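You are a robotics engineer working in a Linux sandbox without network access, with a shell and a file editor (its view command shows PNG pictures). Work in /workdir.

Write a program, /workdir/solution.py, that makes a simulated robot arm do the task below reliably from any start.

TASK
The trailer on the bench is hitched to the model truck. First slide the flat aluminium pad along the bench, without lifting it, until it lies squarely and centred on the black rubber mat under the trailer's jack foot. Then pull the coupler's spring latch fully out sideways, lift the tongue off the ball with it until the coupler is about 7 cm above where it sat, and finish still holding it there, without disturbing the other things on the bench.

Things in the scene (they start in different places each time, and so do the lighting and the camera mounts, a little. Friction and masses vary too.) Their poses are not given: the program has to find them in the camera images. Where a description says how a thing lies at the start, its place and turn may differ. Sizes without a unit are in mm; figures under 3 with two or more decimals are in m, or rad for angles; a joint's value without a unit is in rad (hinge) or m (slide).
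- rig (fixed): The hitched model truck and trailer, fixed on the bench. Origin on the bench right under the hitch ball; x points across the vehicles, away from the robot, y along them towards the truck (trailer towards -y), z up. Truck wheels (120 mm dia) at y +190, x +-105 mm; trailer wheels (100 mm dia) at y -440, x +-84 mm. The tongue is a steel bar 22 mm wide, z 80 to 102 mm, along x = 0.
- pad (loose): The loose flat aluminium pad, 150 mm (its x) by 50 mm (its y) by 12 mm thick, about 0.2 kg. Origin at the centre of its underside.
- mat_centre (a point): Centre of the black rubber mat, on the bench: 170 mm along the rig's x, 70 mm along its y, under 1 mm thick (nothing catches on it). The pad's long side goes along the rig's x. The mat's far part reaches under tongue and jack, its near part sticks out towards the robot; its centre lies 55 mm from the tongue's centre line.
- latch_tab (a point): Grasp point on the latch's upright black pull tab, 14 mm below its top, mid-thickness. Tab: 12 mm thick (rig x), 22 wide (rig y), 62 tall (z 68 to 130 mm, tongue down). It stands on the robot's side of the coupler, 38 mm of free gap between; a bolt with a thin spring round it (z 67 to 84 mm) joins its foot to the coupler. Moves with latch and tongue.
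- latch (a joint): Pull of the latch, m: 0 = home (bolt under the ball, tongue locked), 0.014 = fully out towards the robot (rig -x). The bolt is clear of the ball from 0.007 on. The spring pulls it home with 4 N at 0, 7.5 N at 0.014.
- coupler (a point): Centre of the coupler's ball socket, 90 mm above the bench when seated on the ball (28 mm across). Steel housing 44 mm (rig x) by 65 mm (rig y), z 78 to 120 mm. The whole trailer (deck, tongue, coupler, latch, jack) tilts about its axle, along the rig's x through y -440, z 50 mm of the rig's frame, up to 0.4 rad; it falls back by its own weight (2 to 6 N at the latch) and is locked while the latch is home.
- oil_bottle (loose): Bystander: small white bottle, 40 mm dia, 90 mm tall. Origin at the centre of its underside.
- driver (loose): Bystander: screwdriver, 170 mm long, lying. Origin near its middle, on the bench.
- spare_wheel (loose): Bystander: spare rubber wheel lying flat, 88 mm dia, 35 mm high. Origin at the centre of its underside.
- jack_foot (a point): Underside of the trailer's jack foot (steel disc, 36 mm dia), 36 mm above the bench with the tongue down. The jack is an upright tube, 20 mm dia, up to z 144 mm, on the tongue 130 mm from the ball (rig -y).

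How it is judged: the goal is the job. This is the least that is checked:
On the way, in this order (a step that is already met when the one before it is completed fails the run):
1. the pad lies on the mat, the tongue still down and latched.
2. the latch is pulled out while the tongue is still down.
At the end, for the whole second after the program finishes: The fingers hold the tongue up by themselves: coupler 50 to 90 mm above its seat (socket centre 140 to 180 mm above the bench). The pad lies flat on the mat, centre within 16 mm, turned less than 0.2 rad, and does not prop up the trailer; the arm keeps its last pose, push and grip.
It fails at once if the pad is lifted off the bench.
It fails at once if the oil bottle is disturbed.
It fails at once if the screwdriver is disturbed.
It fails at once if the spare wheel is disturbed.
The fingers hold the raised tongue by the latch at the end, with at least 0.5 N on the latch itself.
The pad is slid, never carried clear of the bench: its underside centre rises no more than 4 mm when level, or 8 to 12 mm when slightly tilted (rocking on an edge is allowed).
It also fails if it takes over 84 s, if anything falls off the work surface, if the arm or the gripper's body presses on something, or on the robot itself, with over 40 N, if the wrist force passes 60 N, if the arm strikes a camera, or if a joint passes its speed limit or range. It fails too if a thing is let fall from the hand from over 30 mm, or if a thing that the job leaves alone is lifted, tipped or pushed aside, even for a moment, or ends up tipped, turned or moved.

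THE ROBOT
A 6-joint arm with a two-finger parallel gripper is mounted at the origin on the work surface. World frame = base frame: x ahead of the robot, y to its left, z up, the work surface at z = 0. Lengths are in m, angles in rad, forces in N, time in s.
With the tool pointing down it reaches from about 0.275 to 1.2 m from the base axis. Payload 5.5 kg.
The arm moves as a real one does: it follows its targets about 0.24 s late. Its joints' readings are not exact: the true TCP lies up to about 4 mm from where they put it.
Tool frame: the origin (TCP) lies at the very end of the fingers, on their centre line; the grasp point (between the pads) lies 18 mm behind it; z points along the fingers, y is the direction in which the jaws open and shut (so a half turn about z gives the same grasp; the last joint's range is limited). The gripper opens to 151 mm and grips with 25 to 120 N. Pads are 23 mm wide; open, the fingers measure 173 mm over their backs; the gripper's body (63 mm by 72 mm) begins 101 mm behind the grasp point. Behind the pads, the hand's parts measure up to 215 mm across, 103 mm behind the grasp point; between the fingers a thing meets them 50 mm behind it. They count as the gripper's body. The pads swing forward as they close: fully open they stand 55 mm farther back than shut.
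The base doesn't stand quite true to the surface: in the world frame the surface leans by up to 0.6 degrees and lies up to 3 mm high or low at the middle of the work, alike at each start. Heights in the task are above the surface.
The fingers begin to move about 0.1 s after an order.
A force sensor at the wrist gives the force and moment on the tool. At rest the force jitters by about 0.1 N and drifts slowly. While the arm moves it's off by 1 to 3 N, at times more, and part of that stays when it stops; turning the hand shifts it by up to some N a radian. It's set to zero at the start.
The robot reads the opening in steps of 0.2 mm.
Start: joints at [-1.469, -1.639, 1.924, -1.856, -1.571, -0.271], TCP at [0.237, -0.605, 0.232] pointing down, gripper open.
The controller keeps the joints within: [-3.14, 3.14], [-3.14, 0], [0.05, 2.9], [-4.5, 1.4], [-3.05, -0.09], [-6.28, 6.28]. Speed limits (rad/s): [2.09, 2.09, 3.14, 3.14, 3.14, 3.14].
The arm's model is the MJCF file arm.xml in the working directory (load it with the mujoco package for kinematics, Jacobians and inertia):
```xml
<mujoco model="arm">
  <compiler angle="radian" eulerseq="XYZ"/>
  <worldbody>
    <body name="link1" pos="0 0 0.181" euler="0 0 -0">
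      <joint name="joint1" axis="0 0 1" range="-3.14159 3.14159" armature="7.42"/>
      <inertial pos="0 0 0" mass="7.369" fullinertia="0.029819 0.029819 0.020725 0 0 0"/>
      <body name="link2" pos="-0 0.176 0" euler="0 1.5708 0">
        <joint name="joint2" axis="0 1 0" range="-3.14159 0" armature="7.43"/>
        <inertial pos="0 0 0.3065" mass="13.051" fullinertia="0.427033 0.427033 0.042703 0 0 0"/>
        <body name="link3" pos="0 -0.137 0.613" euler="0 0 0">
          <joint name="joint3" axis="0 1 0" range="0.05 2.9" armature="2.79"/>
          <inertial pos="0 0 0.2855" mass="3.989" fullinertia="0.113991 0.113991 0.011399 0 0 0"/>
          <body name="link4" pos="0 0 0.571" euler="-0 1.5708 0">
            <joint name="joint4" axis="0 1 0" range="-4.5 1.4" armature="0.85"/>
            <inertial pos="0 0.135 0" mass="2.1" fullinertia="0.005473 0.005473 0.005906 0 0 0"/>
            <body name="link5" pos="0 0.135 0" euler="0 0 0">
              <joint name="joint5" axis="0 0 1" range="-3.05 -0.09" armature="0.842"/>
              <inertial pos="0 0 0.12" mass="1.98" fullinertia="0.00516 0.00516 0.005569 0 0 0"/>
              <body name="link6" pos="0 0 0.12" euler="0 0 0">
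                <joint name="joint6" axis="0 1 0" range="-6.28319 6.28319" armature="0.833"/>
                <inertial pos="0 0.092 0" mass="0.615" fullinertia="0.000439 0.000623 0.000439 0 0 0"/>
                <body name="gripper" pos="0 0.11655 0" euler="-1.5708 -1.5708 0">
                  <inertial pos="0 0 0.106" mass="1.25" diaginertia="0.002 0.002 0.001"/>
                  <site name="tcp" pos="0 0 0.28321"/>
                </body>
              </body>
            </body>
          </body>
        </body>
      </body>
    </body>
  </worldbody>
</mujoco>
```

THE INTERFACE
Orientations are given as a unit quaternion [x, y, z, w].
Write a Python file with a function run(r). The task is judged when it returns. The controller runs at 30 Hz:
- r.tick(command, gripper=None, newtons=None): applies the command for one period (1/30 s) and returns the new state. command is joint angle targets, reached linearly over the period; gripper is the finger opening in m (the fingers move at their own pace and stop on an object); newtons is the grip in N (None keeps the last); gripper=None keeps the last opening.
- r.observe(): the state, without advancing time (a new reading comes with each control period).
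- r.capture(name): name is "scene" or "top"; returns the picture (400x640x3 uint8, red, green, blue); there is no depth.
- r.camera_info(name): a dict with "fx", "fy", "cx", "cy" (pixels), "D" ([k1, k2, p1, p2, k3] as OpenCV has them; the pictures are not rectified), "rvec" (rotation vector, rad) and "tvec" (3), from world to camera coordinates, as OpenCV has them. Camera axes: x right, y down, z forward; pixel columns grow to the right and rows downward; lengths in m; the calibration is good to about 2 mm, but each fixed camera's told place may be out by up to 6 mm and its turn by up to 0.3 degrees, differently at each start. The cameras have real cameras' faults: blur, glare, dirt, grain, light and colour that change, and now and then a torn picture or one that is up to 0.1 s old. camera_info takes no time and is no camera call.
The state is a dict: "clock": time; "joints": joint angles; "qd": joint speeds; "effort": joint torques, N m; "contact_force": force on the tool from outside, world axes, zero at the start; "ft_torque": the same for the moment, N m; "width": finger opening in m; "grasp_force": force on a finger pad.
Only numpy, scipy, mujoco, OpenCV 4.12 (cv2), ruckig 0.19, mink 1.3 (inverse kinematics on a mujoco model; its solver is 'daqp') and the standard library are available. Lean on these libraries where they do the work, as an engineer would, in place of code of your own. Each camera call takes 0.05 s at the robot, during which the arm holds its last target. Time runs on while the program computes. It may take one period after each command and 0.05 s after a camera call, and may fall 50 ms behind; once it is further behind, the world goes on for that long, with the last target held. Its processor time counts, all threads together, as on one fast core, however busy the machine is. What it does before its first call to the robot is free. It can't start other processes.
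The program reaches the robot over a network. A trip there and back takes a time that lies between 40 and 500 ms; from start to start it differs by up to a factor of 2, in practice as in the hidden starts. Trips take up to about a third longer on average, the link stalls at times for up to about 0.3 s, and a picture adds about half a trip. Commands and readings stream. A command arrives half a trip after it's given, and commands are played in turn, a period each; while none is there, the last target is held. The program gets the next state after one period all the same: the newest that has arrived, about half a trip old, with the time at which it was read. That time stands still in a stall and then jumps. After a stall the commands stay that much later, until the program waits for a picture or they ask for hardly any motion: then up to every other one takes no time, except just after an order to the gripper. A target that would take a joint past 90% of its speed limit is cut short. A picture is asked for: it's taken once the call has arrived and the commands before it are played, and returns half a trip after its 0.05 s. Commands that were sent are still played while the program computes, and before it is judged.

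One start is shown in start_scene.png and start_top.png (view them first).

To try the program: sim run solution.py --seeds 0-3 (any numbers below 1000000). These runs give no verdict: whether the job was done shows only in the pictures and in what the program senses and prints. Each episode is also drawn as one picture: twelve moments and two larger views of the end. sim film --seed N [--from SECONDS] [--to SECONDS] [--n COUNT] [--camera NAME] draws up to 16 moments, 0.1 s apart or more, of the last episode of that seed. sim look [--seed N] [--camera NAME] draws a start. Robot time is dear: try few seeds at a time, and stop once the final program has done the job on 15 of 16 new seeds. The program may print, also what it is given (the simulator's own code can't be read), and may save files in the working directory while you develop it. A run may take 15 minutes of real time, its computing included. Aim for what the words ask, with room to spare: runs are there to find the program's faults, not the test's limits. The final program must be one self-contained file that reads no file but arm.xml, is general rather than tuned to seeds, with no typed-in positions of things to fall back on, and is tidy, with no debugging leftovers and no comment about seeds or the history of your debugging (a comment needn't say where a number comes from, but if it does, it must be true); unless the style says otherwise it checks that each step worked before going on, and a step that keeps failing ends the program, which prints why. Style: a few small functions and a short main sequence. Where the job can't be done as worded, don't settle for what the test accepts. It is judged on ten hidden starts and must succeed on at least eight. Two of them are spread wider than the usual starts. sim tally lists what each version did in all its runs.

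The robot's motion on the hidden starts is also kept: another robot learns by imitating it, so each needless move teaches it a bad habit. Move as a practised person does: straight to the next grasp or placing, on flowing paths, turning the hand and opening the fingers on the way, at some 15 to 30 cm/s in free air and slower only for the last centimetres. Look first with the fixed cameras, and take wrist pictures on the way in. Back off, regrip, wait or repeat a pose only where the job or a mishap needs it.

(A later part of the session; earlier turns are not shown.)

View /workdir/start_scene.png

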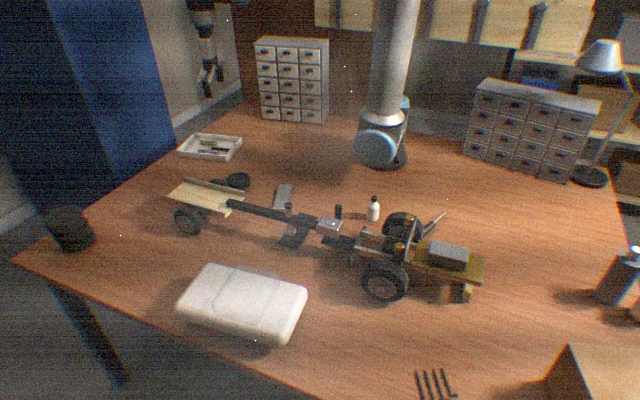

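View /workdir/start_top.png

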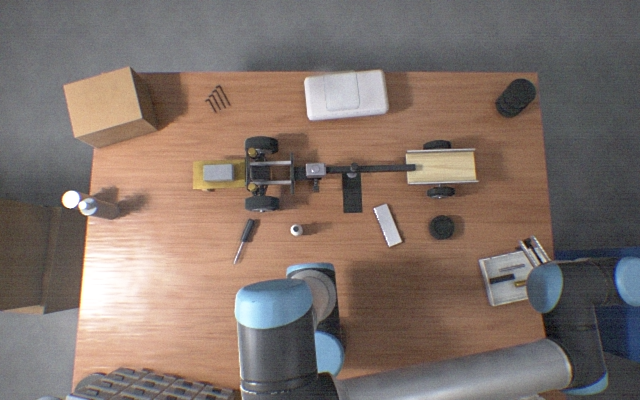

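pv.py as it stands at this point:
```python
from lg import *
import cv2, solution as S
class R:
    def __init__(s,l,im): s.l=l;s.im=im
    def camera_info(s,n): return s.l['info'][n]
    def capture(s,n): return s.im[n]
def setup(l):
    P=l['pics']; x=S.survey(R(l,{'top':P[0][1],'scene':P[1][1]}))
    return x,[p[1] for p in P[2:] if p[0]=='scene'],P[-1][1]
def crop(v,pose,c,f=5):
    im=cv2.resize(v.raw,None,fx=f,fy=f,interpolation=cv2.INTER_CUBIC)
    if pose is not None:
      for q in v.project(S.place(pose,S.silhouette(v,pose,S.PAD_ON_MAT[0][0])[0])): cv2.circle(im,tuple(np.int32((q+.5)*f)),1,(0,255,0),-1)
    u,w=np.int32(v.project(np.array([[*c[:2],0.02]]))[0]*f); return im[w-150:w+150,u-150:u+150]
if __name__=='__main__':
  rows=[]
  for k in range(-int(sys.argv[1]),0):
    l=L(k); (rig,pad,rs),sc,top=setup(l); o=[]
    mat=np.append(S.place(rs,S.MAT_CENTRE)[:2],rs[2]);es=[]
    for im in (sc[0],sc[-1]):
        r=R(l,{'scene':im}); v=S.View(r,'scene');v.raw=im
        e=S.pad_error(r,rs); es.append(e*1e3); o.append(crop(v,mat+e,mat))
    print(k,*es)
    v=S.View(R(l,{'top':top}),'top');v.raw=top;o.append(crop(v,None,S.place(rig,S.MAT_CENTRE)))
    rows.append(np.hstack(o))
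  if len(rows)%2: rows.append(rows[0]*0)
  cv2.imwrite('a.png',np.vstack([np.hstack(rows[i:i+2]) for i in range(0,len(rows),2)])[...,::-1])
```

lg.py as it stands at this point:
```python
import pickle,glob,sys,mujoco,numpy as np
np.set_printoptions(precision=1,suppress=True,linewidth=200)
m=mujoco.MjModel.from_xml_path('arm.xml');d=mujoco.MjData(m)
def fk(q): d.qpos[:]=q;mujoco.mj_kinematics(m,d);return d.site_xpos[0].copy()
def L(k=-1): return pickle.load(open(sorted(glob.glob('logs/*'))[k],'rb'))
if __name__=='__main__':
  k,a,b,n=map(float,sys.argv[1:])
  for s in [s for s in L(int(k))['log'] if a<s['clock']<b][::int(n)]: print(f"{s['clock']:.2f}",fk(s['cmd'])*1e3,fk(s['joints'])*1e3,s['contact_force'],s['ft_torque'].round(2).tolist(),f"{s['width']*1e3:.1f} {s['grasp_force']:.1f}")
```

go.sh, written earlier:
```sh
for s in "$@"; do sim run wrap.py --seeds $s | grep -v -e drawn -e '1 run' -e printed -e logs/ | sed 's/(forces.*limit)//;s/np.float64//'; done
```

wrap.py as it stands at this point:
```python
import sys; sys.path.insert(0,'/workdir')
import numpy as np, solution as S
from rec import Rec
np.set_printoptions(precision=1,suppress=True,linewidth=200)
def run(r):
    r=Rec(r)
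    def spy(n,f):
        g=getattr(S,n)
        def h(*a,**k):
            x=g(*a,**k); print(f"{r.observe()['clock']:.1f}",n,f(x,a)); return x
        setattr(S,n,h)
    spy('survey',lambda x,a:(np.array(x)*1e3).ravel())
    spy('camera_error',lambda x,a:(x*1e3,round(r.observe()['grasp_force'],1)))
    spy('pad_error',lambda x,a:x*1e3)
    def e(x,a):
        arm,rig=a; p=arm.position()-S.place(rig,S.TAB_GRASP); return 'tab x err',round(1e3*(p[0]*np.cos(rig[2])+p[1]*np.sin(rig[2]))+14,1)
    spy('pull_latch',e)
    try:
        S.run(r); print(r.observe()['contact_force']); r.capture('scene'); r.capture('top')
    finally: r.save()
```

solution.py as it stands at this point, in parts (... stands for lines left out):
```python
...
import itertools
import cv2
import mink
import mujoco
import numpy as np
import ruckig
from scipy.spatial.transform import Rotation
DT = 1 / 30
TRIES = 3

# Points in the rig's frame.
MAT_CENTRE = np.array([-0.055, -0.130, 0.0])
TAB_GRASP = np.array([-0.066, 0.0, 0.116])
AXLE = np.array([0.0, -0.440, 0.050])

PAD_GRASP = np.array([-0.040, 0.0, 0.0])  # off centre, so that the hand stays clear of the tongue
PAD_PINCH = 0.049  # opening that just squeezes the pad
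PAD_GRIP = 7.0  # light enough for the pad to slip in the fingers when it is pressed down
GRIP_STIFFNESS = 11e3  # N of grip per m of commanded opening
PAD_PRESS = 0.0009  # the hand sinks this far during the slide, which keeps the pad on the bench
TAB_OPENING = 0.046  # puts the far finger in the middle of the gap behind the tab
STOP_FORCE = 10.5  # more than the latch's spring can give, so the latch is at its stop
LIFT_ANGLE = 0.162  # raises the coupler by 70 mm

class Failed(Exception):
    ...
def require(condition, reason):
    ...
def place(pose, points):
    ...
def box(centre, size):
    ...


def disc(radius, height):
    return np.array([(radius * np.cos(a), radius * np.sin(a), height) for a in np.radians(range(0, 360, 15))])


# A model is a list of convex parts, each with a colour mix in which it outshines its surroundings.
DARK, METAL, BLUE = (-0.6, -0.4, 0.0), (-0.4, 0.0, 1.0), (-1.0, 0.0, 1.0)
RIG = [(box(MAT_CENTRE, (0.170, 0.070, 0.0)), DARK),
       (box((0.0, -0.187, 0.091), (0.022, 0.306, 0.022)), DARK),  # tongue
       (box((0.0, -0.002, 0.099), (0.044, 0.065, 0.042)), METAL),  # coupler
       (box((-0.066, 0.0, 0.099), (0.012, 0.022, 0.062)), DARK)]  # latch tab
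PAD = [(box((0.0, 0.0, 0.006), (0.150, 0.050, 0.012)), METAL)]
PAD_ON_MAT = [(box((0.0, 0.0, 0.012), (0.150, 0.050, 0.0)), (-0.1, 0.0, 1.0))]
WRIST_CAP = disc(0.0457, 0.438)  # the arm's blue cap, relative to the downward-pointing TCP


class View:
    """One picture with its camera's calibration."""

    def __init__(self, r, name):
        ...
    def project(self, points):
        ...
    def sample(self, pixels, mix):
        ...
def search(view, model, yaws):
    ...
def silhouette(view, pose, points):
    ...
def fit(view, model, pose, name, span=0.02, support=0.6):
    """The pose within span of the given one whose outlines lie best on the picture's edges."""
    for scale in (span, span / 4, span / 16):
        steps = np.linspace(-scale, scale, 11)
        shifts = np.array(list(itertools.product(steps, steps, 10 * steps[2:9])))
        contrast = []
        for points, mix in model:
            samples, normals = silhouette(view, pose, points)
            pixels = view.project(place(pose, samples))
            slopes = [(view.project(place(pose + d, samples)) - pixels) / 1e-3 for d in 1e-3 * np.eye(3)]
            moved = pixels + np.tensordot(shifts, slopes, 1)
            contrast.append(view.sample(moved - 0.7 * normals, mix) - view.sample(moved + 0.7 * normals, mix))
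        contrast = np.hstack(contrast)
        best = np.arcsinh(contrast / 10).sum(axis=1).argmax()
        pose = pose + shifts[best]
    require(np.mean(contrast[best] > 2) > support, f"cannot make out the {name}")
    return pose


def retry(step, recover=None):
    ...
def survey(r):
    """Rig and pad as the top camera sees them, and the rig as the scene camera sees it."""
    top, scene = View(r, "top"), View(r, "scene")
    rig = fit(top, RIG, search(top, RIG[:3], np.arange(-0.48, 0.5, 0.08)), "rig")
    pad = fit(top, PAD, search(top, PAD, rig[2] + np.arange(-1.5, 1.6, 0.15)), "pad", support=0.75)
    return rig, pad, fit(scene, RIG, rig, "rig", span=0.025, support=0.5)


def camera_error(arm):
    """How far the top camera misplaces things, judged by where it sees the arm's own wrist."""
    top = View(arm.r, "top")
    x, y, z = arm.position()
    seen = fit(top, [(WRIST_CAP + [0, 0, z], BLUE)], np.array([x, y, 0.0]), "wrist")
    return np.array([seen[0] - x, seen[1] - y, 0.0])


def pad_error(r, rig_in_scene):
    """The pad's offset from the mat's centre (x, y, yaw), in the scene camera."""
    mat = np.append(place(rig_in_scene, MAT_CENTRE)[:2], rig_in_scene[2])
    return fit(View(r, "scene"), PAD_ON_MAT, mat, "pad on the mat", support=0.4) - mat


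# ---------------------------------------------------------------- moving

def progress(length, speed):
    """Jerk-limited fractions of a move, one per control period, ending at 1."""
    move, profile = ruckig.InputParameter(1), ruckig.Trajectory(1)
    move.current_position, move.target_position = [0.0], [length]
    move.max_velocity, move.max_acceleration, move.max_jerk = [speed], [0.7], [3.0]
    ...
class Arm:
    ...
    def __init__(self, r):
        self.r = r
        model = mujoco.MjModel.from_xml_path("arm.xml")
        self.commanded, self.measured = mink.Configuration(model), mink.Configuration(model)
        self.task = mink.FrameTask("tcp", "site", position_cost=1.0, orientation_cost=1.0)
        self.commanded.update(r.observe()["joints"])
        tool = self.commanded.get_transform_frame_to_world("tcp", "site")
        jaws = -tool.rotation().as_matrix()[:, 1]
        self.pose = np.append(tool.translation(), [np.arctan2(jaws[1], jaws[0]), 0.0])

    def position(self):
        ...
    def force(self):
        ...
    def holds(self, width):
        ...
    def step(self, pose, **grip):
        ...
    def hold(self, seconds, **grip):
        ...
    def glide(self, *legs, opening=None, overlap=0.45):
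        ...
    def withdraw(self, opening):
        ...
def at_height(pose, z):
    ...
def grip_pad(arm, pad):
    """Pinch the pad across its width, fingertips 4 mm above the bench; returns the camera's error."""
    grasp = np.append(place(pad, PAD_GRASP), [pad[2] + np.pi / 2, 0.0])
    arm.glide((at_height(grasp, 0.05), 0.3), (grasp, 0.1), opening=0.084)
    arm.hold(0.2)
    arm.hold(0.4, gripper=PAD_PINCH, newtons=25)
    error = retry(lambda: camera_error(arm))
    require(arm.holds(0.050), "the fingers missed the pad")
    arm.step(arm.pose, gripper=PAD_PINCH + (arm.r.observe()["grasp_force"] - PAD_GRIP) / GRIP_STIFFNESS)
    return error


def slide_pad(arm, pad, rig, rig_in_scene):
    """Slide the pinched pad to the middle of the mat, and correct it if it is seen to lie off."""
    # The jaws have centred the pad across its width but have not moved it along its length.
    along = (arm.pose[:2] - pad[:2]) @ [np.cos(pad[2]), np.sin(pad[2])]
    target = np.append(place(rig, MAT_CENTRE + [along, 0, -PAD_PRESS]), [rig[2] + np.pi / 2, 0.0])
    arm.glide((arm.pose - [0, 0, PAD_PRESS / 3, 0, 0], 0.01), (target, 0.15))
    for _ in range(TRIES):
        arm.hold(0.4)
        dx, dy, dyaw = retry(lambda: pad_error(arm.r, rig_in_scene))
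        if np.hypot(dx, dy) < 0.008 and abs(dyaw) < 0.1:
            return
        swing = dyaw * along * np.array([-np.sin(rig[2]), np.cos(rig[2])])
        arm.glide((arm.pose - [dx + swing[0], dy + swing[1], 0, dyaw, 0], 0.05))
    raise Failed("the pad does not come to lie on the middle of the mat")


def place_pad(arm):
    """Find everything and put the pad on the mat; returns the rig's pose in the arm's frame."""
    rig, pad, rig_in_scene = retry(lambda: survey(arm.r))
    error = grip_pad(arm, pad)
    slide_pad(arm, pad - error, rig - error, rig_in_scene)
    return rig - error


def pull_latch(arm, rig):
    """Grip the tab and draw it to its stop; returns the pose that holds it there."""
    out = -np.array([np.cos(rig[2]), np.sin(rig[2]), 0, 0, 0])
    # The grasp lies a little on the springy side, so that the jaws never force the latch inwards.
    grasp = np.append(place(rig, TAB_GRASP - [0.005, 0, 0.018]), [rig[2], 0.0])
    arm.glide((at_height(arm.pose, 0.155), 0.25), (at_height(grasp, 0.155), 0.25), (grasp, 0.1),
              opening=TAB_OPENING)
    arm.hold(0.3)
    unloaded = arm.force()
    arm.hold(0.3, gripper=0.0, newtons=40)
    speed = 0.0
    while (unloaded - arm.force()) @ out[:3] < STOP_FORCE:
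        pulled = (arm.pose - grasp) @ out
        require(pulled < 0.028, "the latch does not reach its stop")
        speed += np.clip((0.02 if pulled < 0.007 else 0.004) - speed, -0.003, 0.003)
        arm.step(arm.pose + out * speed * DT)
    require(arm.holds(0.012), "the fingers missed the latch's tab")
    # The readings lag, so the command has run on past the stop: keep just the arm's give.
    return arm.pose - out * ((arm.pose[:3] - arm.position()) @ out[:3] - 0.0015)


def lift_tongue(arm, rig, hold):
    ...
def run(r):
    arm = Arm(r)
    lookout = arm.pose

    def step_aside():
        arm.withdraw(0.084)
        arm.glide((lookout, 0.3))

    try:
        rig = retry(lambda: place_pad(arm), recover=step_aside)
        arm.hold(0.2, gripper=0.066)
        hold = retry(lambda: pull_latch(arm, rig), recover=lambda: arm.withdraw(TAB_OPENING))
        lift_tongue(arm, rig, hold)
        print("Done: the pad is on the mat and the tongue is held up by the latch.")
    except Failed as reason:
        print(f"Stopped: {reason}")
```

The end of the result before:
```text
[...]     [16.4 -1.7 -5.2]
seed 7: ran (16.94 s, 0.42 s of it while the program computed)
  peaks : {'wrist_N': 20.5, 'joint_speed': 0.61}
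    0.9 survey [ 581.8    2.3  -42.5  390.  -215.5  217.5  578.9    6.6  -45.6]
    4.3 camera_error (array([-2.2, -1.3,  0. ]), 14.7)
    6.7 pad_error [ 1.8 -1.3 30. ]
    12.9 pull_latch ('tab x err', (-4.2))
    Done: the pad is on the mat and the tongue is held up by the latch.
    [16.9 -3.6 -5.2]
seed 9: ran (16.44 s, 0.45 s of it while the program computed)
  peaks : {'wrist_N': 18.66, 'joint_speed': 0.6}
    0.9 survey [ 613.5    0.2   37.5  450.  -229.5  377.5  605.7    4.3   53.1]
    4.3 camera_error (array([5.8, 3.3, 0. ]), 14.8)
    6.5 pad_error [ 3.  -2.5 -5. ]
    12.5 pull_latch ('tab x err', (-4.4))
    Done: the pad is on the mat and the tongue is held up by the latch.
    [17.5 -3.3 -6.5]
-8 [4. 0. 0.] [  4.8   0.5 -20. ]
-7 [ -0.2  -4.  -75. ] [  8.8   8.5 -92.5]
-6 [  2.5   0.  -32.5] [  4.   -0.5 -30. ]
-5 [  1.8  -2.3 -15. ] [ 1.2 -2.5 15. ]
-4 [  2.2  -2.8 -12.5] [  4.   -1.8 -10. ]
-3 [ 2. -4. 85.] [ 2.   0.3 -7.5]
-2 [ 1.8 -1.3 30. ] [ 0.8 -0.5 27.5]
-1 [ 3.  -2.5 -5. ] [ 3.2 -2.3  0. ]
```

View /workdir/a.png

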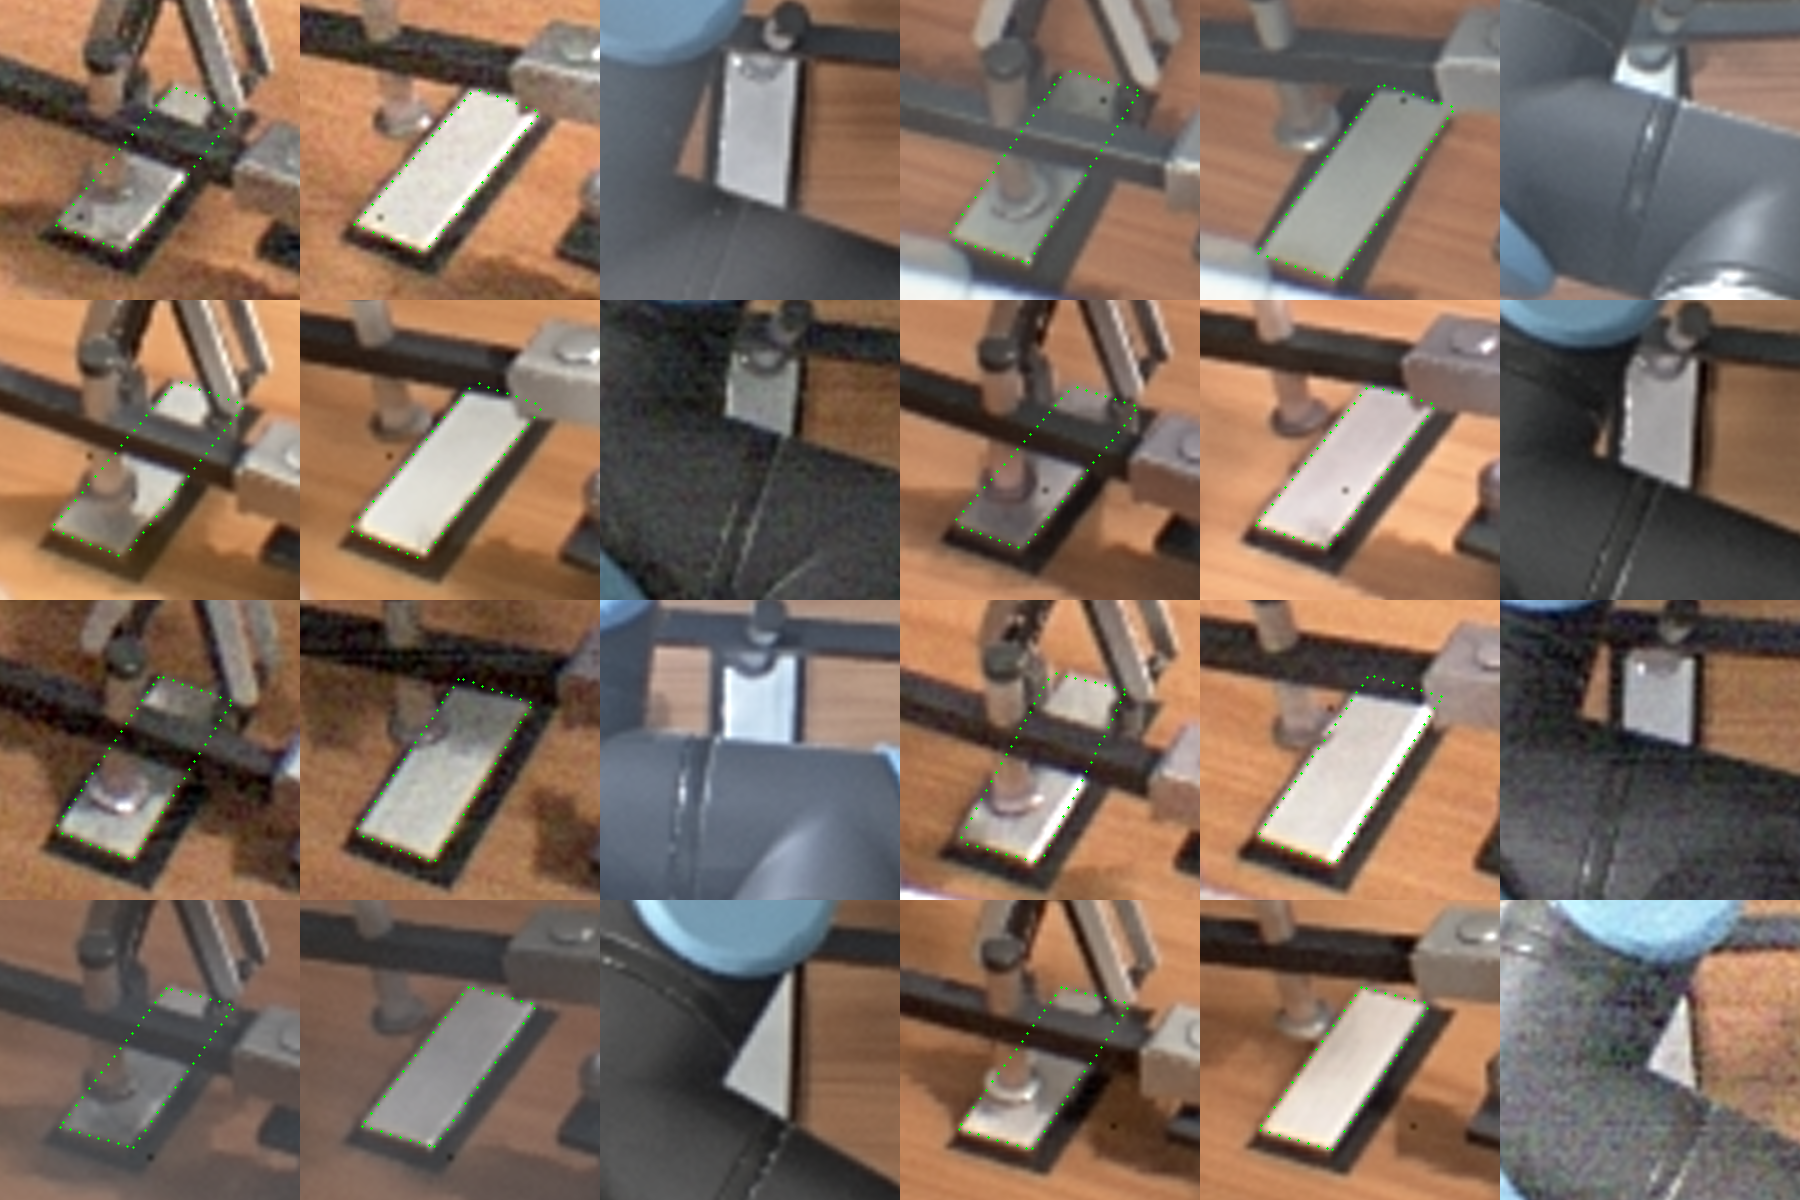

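```bash
cd /workdir; python - <<'E'
s=open('solution.py').read()
def rep(a,b):
    global s
    assert a in s,a
    s=s.replace(a,b)
rep("[-0.040, 0.0, 0.0]","[-0.025, 0.0, 0.0]")
rep("PAD_GRIP = 7.0","PAD_GRIP = 9.0")
rep("TAB_GRASP - [0.005,","TAB_GRASP - [0.007,")
rep("pulled < 0.007","pulled < 0.005")
rep("pulled < 0.028","pulled < 0.025")
rep('''    unloaded = arm.force()
    arm.hold(0.3, gripper=0.0, newtons=40)
''','''    arm.hold(0.1, gripper=0.0, newtons=40)
    unloaded = arm.force()  # the fingers have not started to close yet
    arm.hold(0.2)
''')
a=s.index("def camera_error"); b=s.index("# ---------------------------------------------------------------- moving")
s=s[:a]+'''def calibrate(arm):
    """Measure how far the top camera misplaces things, from where it sees the arm's own wrist."""
    top = View(arm.r, "top")
    x, y, z = arm.position()
    seen = fit(top, [(WRIST_CAP + [0, 0, z], BLUE)], np.array([x, y, 0.0]), "wrist")
    arm.camera_error = np.array([seen[0] - x, seen[1] - y, 0.0])


def mat_pose(rig):
    return np.append(place(rig, MAT_CENTRE)[:2], rig[2])


def pad_offset(r, rig_in_scene):
    """The pad's offset (x, y, yaw) from the mat, as the scene camera sees it."""
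    mat = mat_pose(rig_in_scene)
    return fit(View(r, "scene"), PAD_ON_MAT, mat, "pad on the mat", support=0.4) - mat


def centred(offset):
    return np.hypot(*offset[:2]) < 0.009 and abs(offset[2]) < 0.12


'''+s[b:]
rep('''        self.r = r
        model''','''        self.r = r
        self.camera_error = np.zeros(3)  # a bench pose in the top camera minus the same pose for the arm
        model''')
rep('''above the bench; returns the camera's error."""
    grasp = np.append(place(pad, PAD_GRASP)''','''above the bench."""
    grasp = np.append(place(pad - arm.camera_error, PAD_GRASP)''')
rep("error = retry(lambda: camera_error(arm))","retry(lambda: calibrate(arm))")
rep("    return error\n","")
rep('''    # The jaws have centred''','''    pad, rig = pad - arm.camera_error, rig - arm.camera_error
    # The jaws have centred''')
rep('''        dx, dy, dyaw = retry(lambda: pad_error(arm.r, rig_in_scene))
        if np.hypot(dx, dy) < 0.008 and abs(dyaw) < 0.1:
            return
        swing = dyaw * along * np.array([-np.sin(rig[2]), np.cos(rig[2])])
        arm.glide((arm.pose - [dx + swing[0], dy + swing[1], 0, dyaw, 0], 0.05))
''','''        offset = retry(lambda: pad_offset(arm.r, rig_in_scene))
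        if centred(offset):
            return
        shift = place(mat_pose(rig) + offset, [along, 0, 0]) - place(mat_pose(rig), [along, 0, 0])
        arm.glide((arm.pose - np.append(shift, [offset[2], 0.0]), 0.05))
''')
rep('''pose in the arm's frame."""''','''pose in the top camera."""''')
rep('''    error = grip_pad(arm, pad)
    slide_pad(arm, pad - error, rig - error, rig_in_scene)
    return rig - error
''','''    if not centred(pad - mat_pose(rig)):
        grip_pad(arm, pad)
        slide_pad(arm, pad, rig, rig_in_scene)
        arm.hold(0.2, gripper=0.066)
    return rig
''')
a=s.index("    try:\n        rig = retry")
s=s[:a]+'''    def let_go_of_latch():
        arm.withdraw(TAB_OPENING)
        arm.hold(0.4)
        calibrate(arm)

    try:
        rig = retry(lambda: place_pad(arm), recover=step_aside)
        hold = retry(lambda: pull_latch(arm, rig - arm.camera_error), recover=let_go_of_latch)
        lift_tongue(arm, rig - arm.camera_error, hold)
        print("Done: the pad is on the mat and the tongue is held up by the latch.")
    except Failed as reason:
        print(f"Stopped: {reason}")
'''
rep('''    arm.glide((at_height(arm.pose, 0.155), 0.25), (at_height(grasp, 0.155), 0.25), (grasp, 0.1),
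              opening=TAB_OPENING)
''','''    rise = at_height(arm.pose, max(arm.pose[2], 0.155))
    arm.glide((rise, 0.25), (at_height(grasp, 0.155), 0.25), (grasp, 0.1), opening=TAB_OPENING)
''')
open('solution.py','w').write(s)
E
sed -i "s/spy('camera_error',lambda x,a:(x\*1e3/spy('calibrate',lambda x,a:(a[0].camera_error*1e3/;s/pad_error/pad_offset/" wrap.py; sed -i s/pad_error/pad_offset/ pv.py
sh go.sh 1 8 10 11; python pv.py 4; python lg.py -4 4 15 5
cat > sup.py <<'E'
from pv import *
import re
src=open('solution.py').read().replace('    require(np.mean(contrast[best] > 2)','    print(name[:6],round(np.mean(contrast[best] > 2),2),end=" | ")\n    require(np.mean(contrast[best] > 2)')
exec(src,S.__dict__)
for k in range(-int(sys.argv[1]),0):
    l=L(k); (rig,pad,rs),sc,top=setup(l); S.pad_offset(R(l,{'scene':sc[0]}),rs)
    p=fk(l['pics'][2][2]['joints']); S.fit(S.View(R(l,{'top':l['pics'][2][1]}),'top'),[(S.WRIST_CAP,S.BLUE)],p*[1,1,0],'wrist')
    try: print('EMPTY',S.pad_offset(R(l,{'scene':l['pics'][1][1]}),rs)*1e3)
    except S.Failed: print()
E
python sup.py 12
```

View /workdir/a.png

```text
seed 1: ran (16.33 s, 0.46 s of it while the program computed)
  peaks : {'wrist_N': 19.01, 'joint_speed': 0.59}
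    1.0 survey [ 688.5   79.5   75.   529.2 -201.2    5.   705.7   72.6   68.8]
    4.7 calibrate (array([-5. ,  7.8,  0. ]), 19.3)
    7.2 pad_offset [ -1.8  -0.8 -82.5]
    12.2 pull_latch ('tab x err', (-0.1))
    Done: the pad is on the mat and the tongue is held up by the latch.
    [15.7 -0.2 -7.1]
seed 8: ran (17.07 s, 0.46 s of it while the program computed)
  peaks : {'wrist_N': 21.9, 'joint_speed': 0.59}
    0.9 survey [ 626.2    8.5   45.   469.8 -270.5  -60.   633.4   12.3   48.1]
    4.5 calibrate (array([-1. , -2.8,  0. ]), 15.5)
    7.0 pad_offset [ 4.5 -0.5 -2.5]
    13.0 pull_latch ('tab x err', (-4.3))
    Done: the pad is on the mat and the tongue is held up by the latch.
    [16.8  0.1 -7.8]
seed 10: ran (16.94 s, 0.44 s of it while the program computed)
  peaks : {'wrist_N': 17.57, 'joint_speed': 0.59}
    0.9 survey [ 656.8   43.   -62.5  461.  -240.3  222.5  660.5   51.1  -53.1]
    4.3 calibrate (array([-1.5, -0.5,  0. ]), 13.2)
    6.9 pad_offset [  2.8  -3.3 -22.5]
    12.9 pull_latch ('tab x err', (-4.8))
    Done: the pad is on the mat and the tongue is held up by the latch.
    [16.5 -2.5 -5.5]
seed 11: ran (16.33 s, 0.45 s of it while the program computed)
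  peaks : {'wrist_N': 20.08, 'joint_speed': 0.59}
    1.0 survey [ 655.2   24.5  -72.5  454.2 -182.3 -370.   660.2   21.4  -63.1]
    4.7 calibrate (array([-6. , -0.5,  0. ]), 14.9)
    7.0 pad_offset [ 0.8 -0.8 12.5]
    12.2 pull_latch ('tab x err', (-0.9))
    Done: the pad is on the mat and the tongue is held up by the latch.
    [16.5 -2.1 -7.2]
-4 [ -1.8  -0.8 -82.5] [  1.   -2.3 -32.5]
-3 [ 4.5 -0.5 -2.5] [ 3.2 -0.8 15. ]
-2 [  2.8  -3.3 -22.5] [  5.5  -2.3 -17.5]
-1 [ 0.8 -0.8 12.5] [ 1.8  0.  22.5]
4.01 [ 504.3 -201.4    0. ] [ 503.9 -202.1    8.6] [ 1.2  5.1 -1. ] [0.03, -0.02, 0.08] 84.1 0.0
4.18 [ 504.3 -201.4    0. ] [ 504.1 -201.5    2.7] [ 1.6  4.5 -0.2] [0.02, -0.01, 0.08] 84.1 0.0
4.34 [ 504.3 -201.4    0. ] [ 504.2 -201.4    0.9] [ 1.5  4.6 -0.4] [0.02, -0.02, 0.08] 78.9 0.0
4.84 [ 504.3 -201.4   -0. ] [ 504.7 -201.8    0.5] [-0.9  5.9 10.5] [0.61, 0.89, 0.11] 49.7 19.3
4.99 [ 505.  -200.5   -0.3] [ 504.7 -201.8    0.5] [-1.   5.9 10.7] [0.61, 0.91, 0.12] 49.7 19.3
5.15 [ 512.2 -191.8   -0.3] [ 504.7 -201.8    0.4] [-0.3  5.5  9.5] [0.36, 0.67, 0.14] 50.1 12.6
5.33 [ 526.8 -174.3   -0.4] [ 505.6 -201.1    0.4] [-0.7  2.8  9.6] [-0.57, 0.66, 0.05] 50.1 13.0
5.50 [ 542.5 -155.5   -0.5] [ 511.1 -194.7    0.4] [-0.5  1.9  9.9] [-0.65, 0.66, 0.02] 50.1 13.1
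5.67 [ 558.2 -136.6   -0.6] [ 522.2 -181.7    0.4] [-0.   2.1 10. ] [-0.62, 0.63, 0.03] 50.1 13.1
5.83 [ 574.  -117.7   -0.7] [ 535.7 -165.9    0.3] [-0.4  2.9 10.4] [-0.61, 0.62, 0.05] 50.1 13.1
6.00 [589.7 -98.9  -0.7] [ 551.7 -146.8    0.3] [-1.1  1.8 11.6] [-0.63, 0.63, 0.04] 50.1 13.2
6.15 [605.2 -80.2  -0.8] [ 565.8 -130.1    0.3] [ 0.1  3.1 11.5] [-0.65, 0.65, 0.04] 50.1 13.2
6.33 [616.1 -67.2  -0.9] [ 583.1 -109.4    0.3] [-0.6  2.7 11.6] [-0.69, 0.68, 0.04] 50.1 13.3
6.50 [618.5 -64.3  -0.9] [598.4 -91.    0.2] [ 0.2  2.3 12.5] [-0.66, 0.66, 0.04] 50.1 13.3
6.67 [618.5 -64.3  -0.9] [610.4 -76.5   0.2] [-0.3  2.8 14.4] [-0.65, 0.64, 0.03] 50.1 13.4
6.83 [618.5 -64.3  -0.9] [616.4 -69.    0.2] [-0.3  3.2 13.8] [-0.75, 0.71, 0.03] 50.1 13.4
7.30 [618.5 -64.3  -0.9] [619.5 -65.1   0.2] [-0.6  2.1 14.8] [-0.82, 0.79, 0.02] 50.1 13.4
7.47 [618.5 -64.3  -0.9] [619.6 -65.    0.2] [-0.6  2.2 15.2] [-0.83, 0.78, 0.01] 50.1 13.4
7.64 [618.5 -64.3   1.3] [618.6 -64.3  -0.8] [ 1.5  4.6 -0.1] [0.04, -0.01, 0.09] 65.8 0.0
7.81 [618.5 -64.3  16.3] [618.5 -64.3  -0.8] [ 1.8  4.8 -0. ] [0.03, -0.03, 0.08] 66.0 0.0
7.97 [618.5 -64.3  48.8] [618.4 -64.2   1.4] [ 2.   4.7 -0.3] [0.02, -0.04, 0.09] 66.0 0.0
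8.14 [618.5 -64.3  89.3] [618.3 -64.2  12.4] [ 1.7  5.2 -0.6] [0.02, -0.01, 0.08] 66.0 0.0
8.31 [618.5 -64.2 126.6] [618.8 -64.4  37. ] [ 0.7  5.6 -0.4] [0.03, -0.01, 0.08] 66.0 0.0
8.47 [618.6 -60.7 148.9] [619.4 -64.6  69.7] [ 1.6  4.9 -0.7] [0.02, -0.03, 0.08] 66.0 0.0
8.64 [618.8 -47.8 154.9] [619.7 -64.5 107.1] [1.  4.7 0.5] [-0.0, -0.01, 0.08] 66.0 0.0
8.81 [619.1 -26.7 155. ] [619.6 -61.5 134. ] [2.1 3.8 0.9] [-0.06, -0.01, 0.08] 66.0 0.0
8.97 [619.5  -3.6 155. ] [619.4 -51.8 147.7] [1.  3.3 0.2] [-0.06, -0.02, 0.09] 66.0 0.0
9.14 [619.9  19.5 155. ] [619.4 -34.9 152.7] [1.5 3.5 0.7] [-0.02, -0.03, 0.07] 64.5 0.0
9.31 [620.3  42.  155. ] [619.7 -14.  154.3] [ 2.   2.5 -0.3] [0.0, -0.02, 0.05] 46.0 0.0
9.47 [620.6  58.9 152.9] [620.1   7.2 154.8] [ 0.7  2.  -0.5] [0.01, -0.03, 0.03] 46.0 0.0
9.64 [620.7  65.6 141. ] [620.5  30.5 154.9] [ 0.2  0.2 -0.3] [0.04, -0.02, 0.01] 46.0 0.0
9.81 [620.7  66.3 124.9] [620.8  48.7 152.9] [ 0.6 -0.2  1.7] [0.1, -0.02, -0.01] 46.0 0.0
9.97 [620.7  66.3 109. ] [620.9  59.6 144.7] [-1.   0.2 -0.1] [0.08, -0.0, -0.02] 46.0 0.0
10.14 [620.7  66.3  99.1] [620.9  64.  131.5] [ 0.  -0.8  0.9] [0.03, -0.02, -0.01] 46.0 0.0
10.30 [620.7  66.3  98. ] [620.9  65.5 117.4] [ 0.3 -0.9 -0.1] [0.01, -0.01, -0.01] 46.0 0.0
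10.47 [620.7  66.3  98. ] [620.7  66.1 105.9] [-0.6 -0.3 -0.2] [0.0, -0.01, -0.01] 46.0 0.0
10.64 [620.7  66.3  98. ] [620.7  66.2 100.5] [-0.7 -0.6 -0.4] [0.0, -0.01, -0.01] 46.0 0.0
10.81 [620.7  66.3  98. ] [620.7  66.3  98.8] [-0.9 -0.4 -0. ] [0.0, -0.01, -0.01] 46.0 0.0
10.97 [620.1  66.2  98. ] [620.7  66.3  98.2] [-0.5 -0.4  0.2] [-0.01, -0.02, -0.01] 29.0 0.0
11.13 [617.3  66.   98. ] [622.1  66.2  99.2] [4.4 1.4 7.4] [0.67, -1.99, 0.06] 10.3 40.9
11.31 [614.3  65.8  98. ] [621.6  66.1  99.2] [4.9 1.  7. ] [0.49, -2.14, 0.05] 10.3 40.8
11.47 [613.2  65.7  98. ] [619.7  66.   99.2] [5.6 0.5 6.6] [0.46, -2.34, 0.06] 10.3 40.7
11.64 [612.5  65.7  98. ] [617.2  65.8  99.2] [5.9 0.5 6.4] [0.45, -2.55, 0.06] 10.3 40.6
11.81 [611.9  65.6  98. ] [615.6  65.7  99.2] [6.  0.7 5.7] [0.47, -2.7, 0.05] 10.3 40.6
11.97 [611.2  65.6  98. ] [614.6  65.6  99.2] [6.5 0.3 5.9] [0.46, -2.8, 0.06] 10.3 40.5
12.14 [610.5  65.5  98. ] [613.8  65.5  99.2] [6.7 0.7 5.6] [0.48, -2.93, 0.05] 10.3 40.5
12.31 [611.7  65.6  98.5] [613.4  65.5  99.2] [13.2  1.1  0. ] [0.61, -5.43, 0.06] 10.3 39.7
12.47 [612.1  64.7 106. ] [613.2  65.5  99.3] [17.4  1.2 -3.7] [0.71, -7.16, 0.04] 10.3 39.7
12.64 [612.3  62.8 119. ] [613.2  65.5  99.8] [16.2  1.3 -6.1] [0.52, -6.68, 0.02] 10.3 39.8
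12.81 [612.5  60.6 132.1] [613.4  64.9 104.8] [14.6  1.3 -6.8] [0.39, -6.07, -0.05] 10.3 39.9
12.97 [612.7  57.9 145.2] [613.6  63.5 114.6] [14.2  1.4 -5.7] [0.45, -5.7, -0.16] 10.3 39.9
13.14 [612.9  54.9 158.1] [613.8  61.5 126.6] [13.6  2.6 -5.6] [0.44, -5.66, -0.34] 10.3 39.9
13.31 [613.1  52.5 167.3] [614.1  59.1 139.3] [14.6  2.4 -6.4] [0.32, -5.81, -0.51] 10.3 40.0
13.48 [613.1  52.2 168.3] [614.3  56.1 152.6] [13.7  1.1 -6. ] [0.13, -5.88, -0.7] 10.3 39.9
13.64 [613.1  52.2 168.3] [614.5  53.8 162. ] [14.4  0.8 -6.5] [-0.15, -5.86, -0.83] 10.3 40.0
13.81 [613.1  52.2 168.3] [614.6  52.6 166.7] [15.4 -0.  -7.1] [-0.5, -6.12, -0.93] 10.3 40.0
13.97 [613.1  52.2 168.3] [614.6  52.1 168.3] [15.4 -0.1 -7. ] [-0.72, -6.29, -0.98] 10.3 39.9
14.14 [613.1  52.2 168.3] [614.7  52.  168.8] [15.6 -0.3 -7.1] [-0.83, -6.49, -1.02] 10.3 39.8
14.31 [613.1  52.2 168.3] [614.7  52.  169. ] [16.  -0.3 -7.1] [-0.87, -6.51, -1.03] 10.3 39.8
rig 0.92 | pad 1.0 | rig 0.88 | pad on 0.82 | wrist 1.0 | pad on 0.51 | EMPTY [ -12.2  -19.8 -105. ]
rig 0.75 | pad 1.0 | rig 0.81 | pad on 0.8 | wrist 1.0 | pad on 0.44 | EMPTY [ -7.2 -21.5  25. ]
rig 0.9 | pad 1.0 | rig 0.82 | pad on 0.77 | wrist 1.0 | pad on 0.68 | EMPTY [-24.5   7.  -35. ]
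rig 0.91 | pad 1.0 | rig 0.82 | pad on 0.78 | wrist 1.0 | pad on 0.6 | EMPTY [ -26.2  -18.5 -117.5]
rig 0.91 | pad 1.0 | rig 0.8 | pad on 0.8 | wrist 1.0 | pad on 0.48 | EMPTY [ -9.  -20.5  35. ]
rig 0.95 | pad 1.0 | rig 0.88 | pad on 0.85 | wrist 1.0 | pad on 0.44 | EMPTY [ -3.8 -23.3 117.5]
rig 0.93 | pad 1.0 | rig 0.82 | pad on 0.78 | wrist 1.0 | pad on 0.53 | EMPTY [-7.5  7.5 35. ]
rig 0.94 | pad 1.0 | rig 0.81 | pad on 0.82 | wrist 1.0 | pad on 0.63 | EMPTY [12.5  7.3 -5. ]
rig 0.75 | pad 1.0 | rig 0.81 | pad on 0.78 | wrist 1.0 | pad on 0.44 | EMPTY [ -7.2 -21.5  25. ]
rig 0.91 | pad 1.0 | rig 0.87 | pad on 0.88 | wrist 1.0 | pad on 0.82 | EMPTY [-6.2  5.8 -2.5]
rig 0.93 | pad 1.0 | rig 0.83 | pad on 0.85 | wrist 1.0 | pad on 0.55 | EMPTY [-8.8  7.   2.5]
rig 0.9 | pad 1.0 | rig 0.85 | pad on 0.83 | wrist 1.0 | pad on 0.35 |
```

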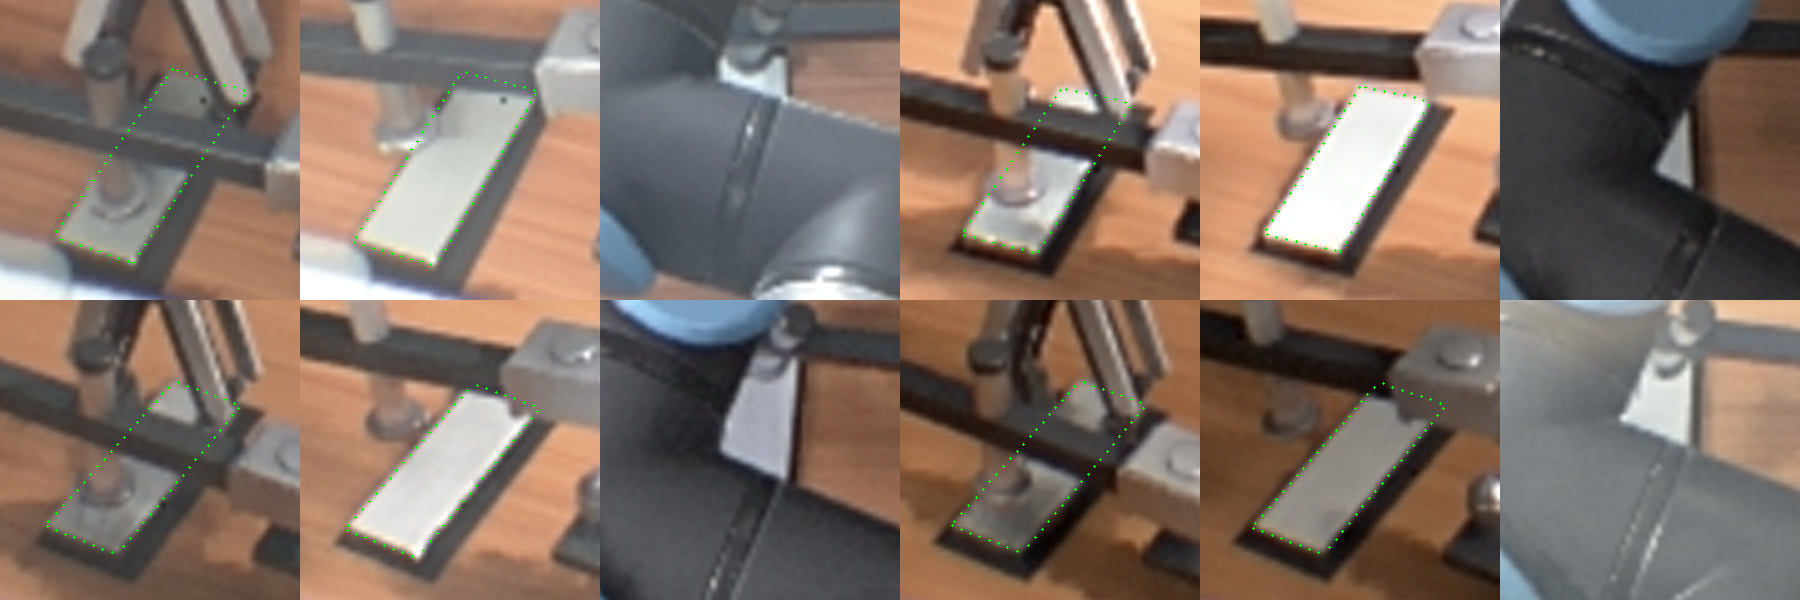

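```bash
cd /workdir; cat > mix.py <<'E'
from pv import *
src=open('solution.py').read().replace('    require(np.mean(contrast[best] > 2) > support, f"cannot make out the {name}")','    globals()["SUP"]=np.mean(contrast[best] > 2)')
exec(src,S.__dict__)
D=[(l,*setup(l)) for l in map(L,range(-12,0))]
B=S.PAD_ON_MAT[0][0]
for mix in [(-.1,0,1),(.1,.1,.8),(0,.5,.5),(.33,.33,.33),(0,1,0)]:
    S.PAD_ON_MAT=[(B,mix)];o=[]
    for l,(rig,pad,rs),sc,top in D:
        row=[]
        for im in (sc[0],sc[-1],l['pics'][1][1]):
            e=S.pad_offset(R(l,{'scene':im}),rs); row+=[*e*1e3,S.SUP*100]
        o.append(row)
    print(mix);print(np.int32(np.round(o)).T[[0,4,1,5,2,6,3,11]])
E
python mix.py
```

```text
(-0.1, 0, 1)
[[  4   0   2   2   2   2   2   3  -2   5   3   1]
 [  5   9   4   1   4   2   1   3   1   3   5   2]
 [  0  -4   0  -2  -3  -4  -1  -3  -1  -1  -3  -1]
 [  1   8  -1  -3  -2   0  -1  -2  -2  -1  -2   0]
 [  0 -75 -33 -15 -12  85  30  -5 -82  -3 -22  13]
 [-20 -92 -30  15 -10  -8  28   0 -32  15 -18  23]
 [ 82  80  77  78  80  85  78  82  78  88  85  83]
 [ 51  44  68  60  48  44  53  63  44  82  55  35]]
(0.1, 0.1, 0.8)
[[  4   0   2   2   3   2   2   3  -2   5   3   1]
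 [  5   9   4   1   4   2   1   4   3   4   6   2]
 [  0  -4   0  -2  -3  -4  -1  -3  -1  -1  -3   0]
 [  1   8   0  -3  -2   0  -1  -2  -2  -1  -2   0]
 [  0 -70 -33 -18  -5  85  30  -5 -82  -8 -25  13]
 [-20 -90 -25  15 -10  -8  28   0 -35  15 -18  23]
 [ 80  79  77  78  81  83  76  80  76  86  81  85]
 [ 50  40  60  59  48  48  30  40  40  60  37  38]]
(0, 0.5, 0.5)
[[  4   0   2   2   3   2   2   4  -2   5   3   1]
 [  5   9   4   2   4   2   1   4   3   4   6   2]
 [  0  -4   1  -2  -3  -4  -1  -2  -1  -1  -3   0]
 [  1   8   0  -3  -1   1  -1  -2  -2  -1  -2   0]
 [  0 -70 -50 -18  -5  82  35 -12 -82  -8 -25  13]
 [-20 -90 -25  18 -10 -12  28   3 -35  15 -18  20]
 [ 78  77  78  76  81  83  78  82  74  84  81  85]
 [ 50  42  58  59  46  44  26  44  42  57  31  38]]
(0.33, 0.33, 0.33)
[[  4   0   2   4   2   2   2   4  -1   5   3   1]
 [  5  10   4   2   5   3   1   4   3   4   7   3]
 [  0  -4   1   0  -6  -4  -1  -2  -1  -1  -3   0]
 [  1   8   0  -3  -1   1  -1  -2  -2  -1  -2   0]
 [  0 -70 -45 -43  75  82  32 -12 -82  -8 -20  15]
 [-20 -90 -25  23 -10 -15  28   3 -38  15 -10  25]
 [ 76  75  76  73  83  80  76  80  72  78  79  85]
 [ 46  44  39  59  54  46  32  42  44  37  37  35]]
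(0, 1, 0)
[[  4   0   2   4   3   2   3   4  -1   5   3   1]
 [  5  10   4   2   5   3   1   4   3   4   7   3]
 [  0  -4   1   0  -3  -4  -1  -1  -1  -1  -3   0]
 [  1   8   0  -3  -1   1  -1  -2  -2  -1  -2   0]
 [  0 -70 -45 -43   0  82  30 -25 -82  -8 -25  13]
 [-20 -88 -25  18 -10 -15  22   3 -38  15 -10  18]
 [ 78  75  78  73  81  83  78  82  74  78  81  85]
 [ 52  44  39  59  56  47  30  44  44  37  38  37]]
```

```bash
cd /workdir; python - <<'E'
s=open('solution.py').read()
def rep(a,b):
    global s
    assert a in s,a
    s=s.replace(a,b)
rep('DARK, METAL, BLUE = (-0.6, -0.4, 0.0), (-0.4, 0.0, 1.0), (-1.0, 0.0, 1.0)','DARK, PALE, METAL, BLUE = (-0.6, -0.4, 0.0), (0.0, 0.5, 0.5), (-0.4, 0.0, 1.0), (-1.0, 0.0, 1.0)')
rep('(-0.1, 0.0, 1.0))]','PALE)]  # its sides merge with the mat')
rep(', "pad on the mat", support=0.4)',', "pad on the mat")')
rep("jaws never force","jaws do not force")
open('solution.py','w').write(s)
E
cat > fault1.py <<'E'
import sys; sys.path.insert(0,'/workdir')
import numpy as np, solution as S, wrap
sp=S.slide_pad; S.slide_pad=lambda a,p,rig,rs: sp(a,p,rig+[-.008,.011,0],rs)
pl=S.pull_latch; n=[0]
def f(a,rig):
    n[0]+=1
    return pl(a,rig+([-.05,0,0] if n[0]==1 else 0))
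S.pull_latch=f
run=wrap.run
E
cat > fault2.py <<'E'
import sys; sys.path.insert(0,'/workdir')
import numpy as np, solution as S, wrap
def f(*a): raise S.Failed('injected')
S.pad_offset=f
run=wrap.run
E
sim run fault1.py --seeds 12; sim run fault2.py --seeds 13
```

```text
seed 12: ran (25.97 s, 0.46 s of it while the program computed)
  peaks (forces smoothed over 0.04 s; joint_speed as a share of its limit): {'wrist_N': 19.91, 'joint_speed': 0.59}
  printed:
    0.9 survey [ 632.2   46.2  -57.5  435.8 -229.8 -365.   639.7   47.2  -57.5]
    4.4 calibrate (array([-0.2,  3.8,  0. ]), 13.7)
    7.0 pad_offset [ -5.8   6.5 -17.5]
    Trying again: the latch does not reach its stop
    17.6 calibrate (array([ 0. , -0.8,  0. ]), 0.0)
    21.9 pull_latch ('tab x err', np.float64(-3.8))
    Done: the pad is on the mat and the tongue is held up by the latch.
    [16.9 -1.2 -6.6]
    logs/1799225305.951.pkl
seed 12 drawn, picture: /workdir/pics/film_32_12.png
1 run
seed 13: ran (23.81 s, 0.88 s of it while the program computed)
  peaks (forces smoothed over 0.04 s; joint_speed as a share of its limit): {'wrist_N': 17.62, 'joint_speed': 0.28}
  printed:
    1.0 survey [ 617.    45.7  -37.5  421.2 -166.3 -430.   610.8   46.1  -34.4]
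    4.7 calibrate (array([3.2, 1.8, 0. ]), 13.8)
    Trying again: injected
    Trying again: injected
    Trying again: injected
    12.3 survey [617.8  45.  -40.  559.  -84.  -52.5 610.9  44.1 -33.7]
    19.5 pull_latch ('tab x err', np.float64(-5.2))
    Done: the pad is on the mat and the tongue is held up by the latch.
    [17.6 -1.7 -4.9]
    logs/1799225327.756.pkl
seed 13 drawn, picture: /workdir/pics/film_33_13.png
1 run
```

```bash
cd /workdir; sed -i 's/< 0.009 and/< 0.008 and/' solution.py; sed -i 's/\[-.008,.011,0\]/[-.012,.014,0.03]/;s/n\[0\]==1/n[0]==0/' fault1.py; sim run fault1.py --seeds 14; cp $(ls -t pics/film* | head -1) b.png
```

View /workdir/b.png

```text
seed 14: ran (19.59 s, 0.45 s of it while the program computed)
  peaks (forces smoothed over 0.04 s; joint_speed as a share of its limit): {'wrist_N': 19.23, 'joint_speed': 0.59}
  printed:
    1.0 survey [ 680.    86.2   62.5  522.2 -181.3  242.5  684.7   85.3   71.9]
    4.7 calibrate (array([-2.2,  4.3,  0. ]), 14.1)
    7.3 pad_offset [ -5.    5.  122.5]
    8.6 pad_offset [  -0.8    9.5 -137.5]
    10.1 pad_offset [ 0.2  0.5 -5. ]
    15.5 pull_latch ('tab x err', np.float64(-1.7))
    Done: the pad is on the mat and the tongue is held up by the latch.
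    [16.1  0.6 -5.6]
    logs/1799225355.674.pkl
seed 14 drawn, picture: /workdir/pics/film_34_14.png
1 run
```

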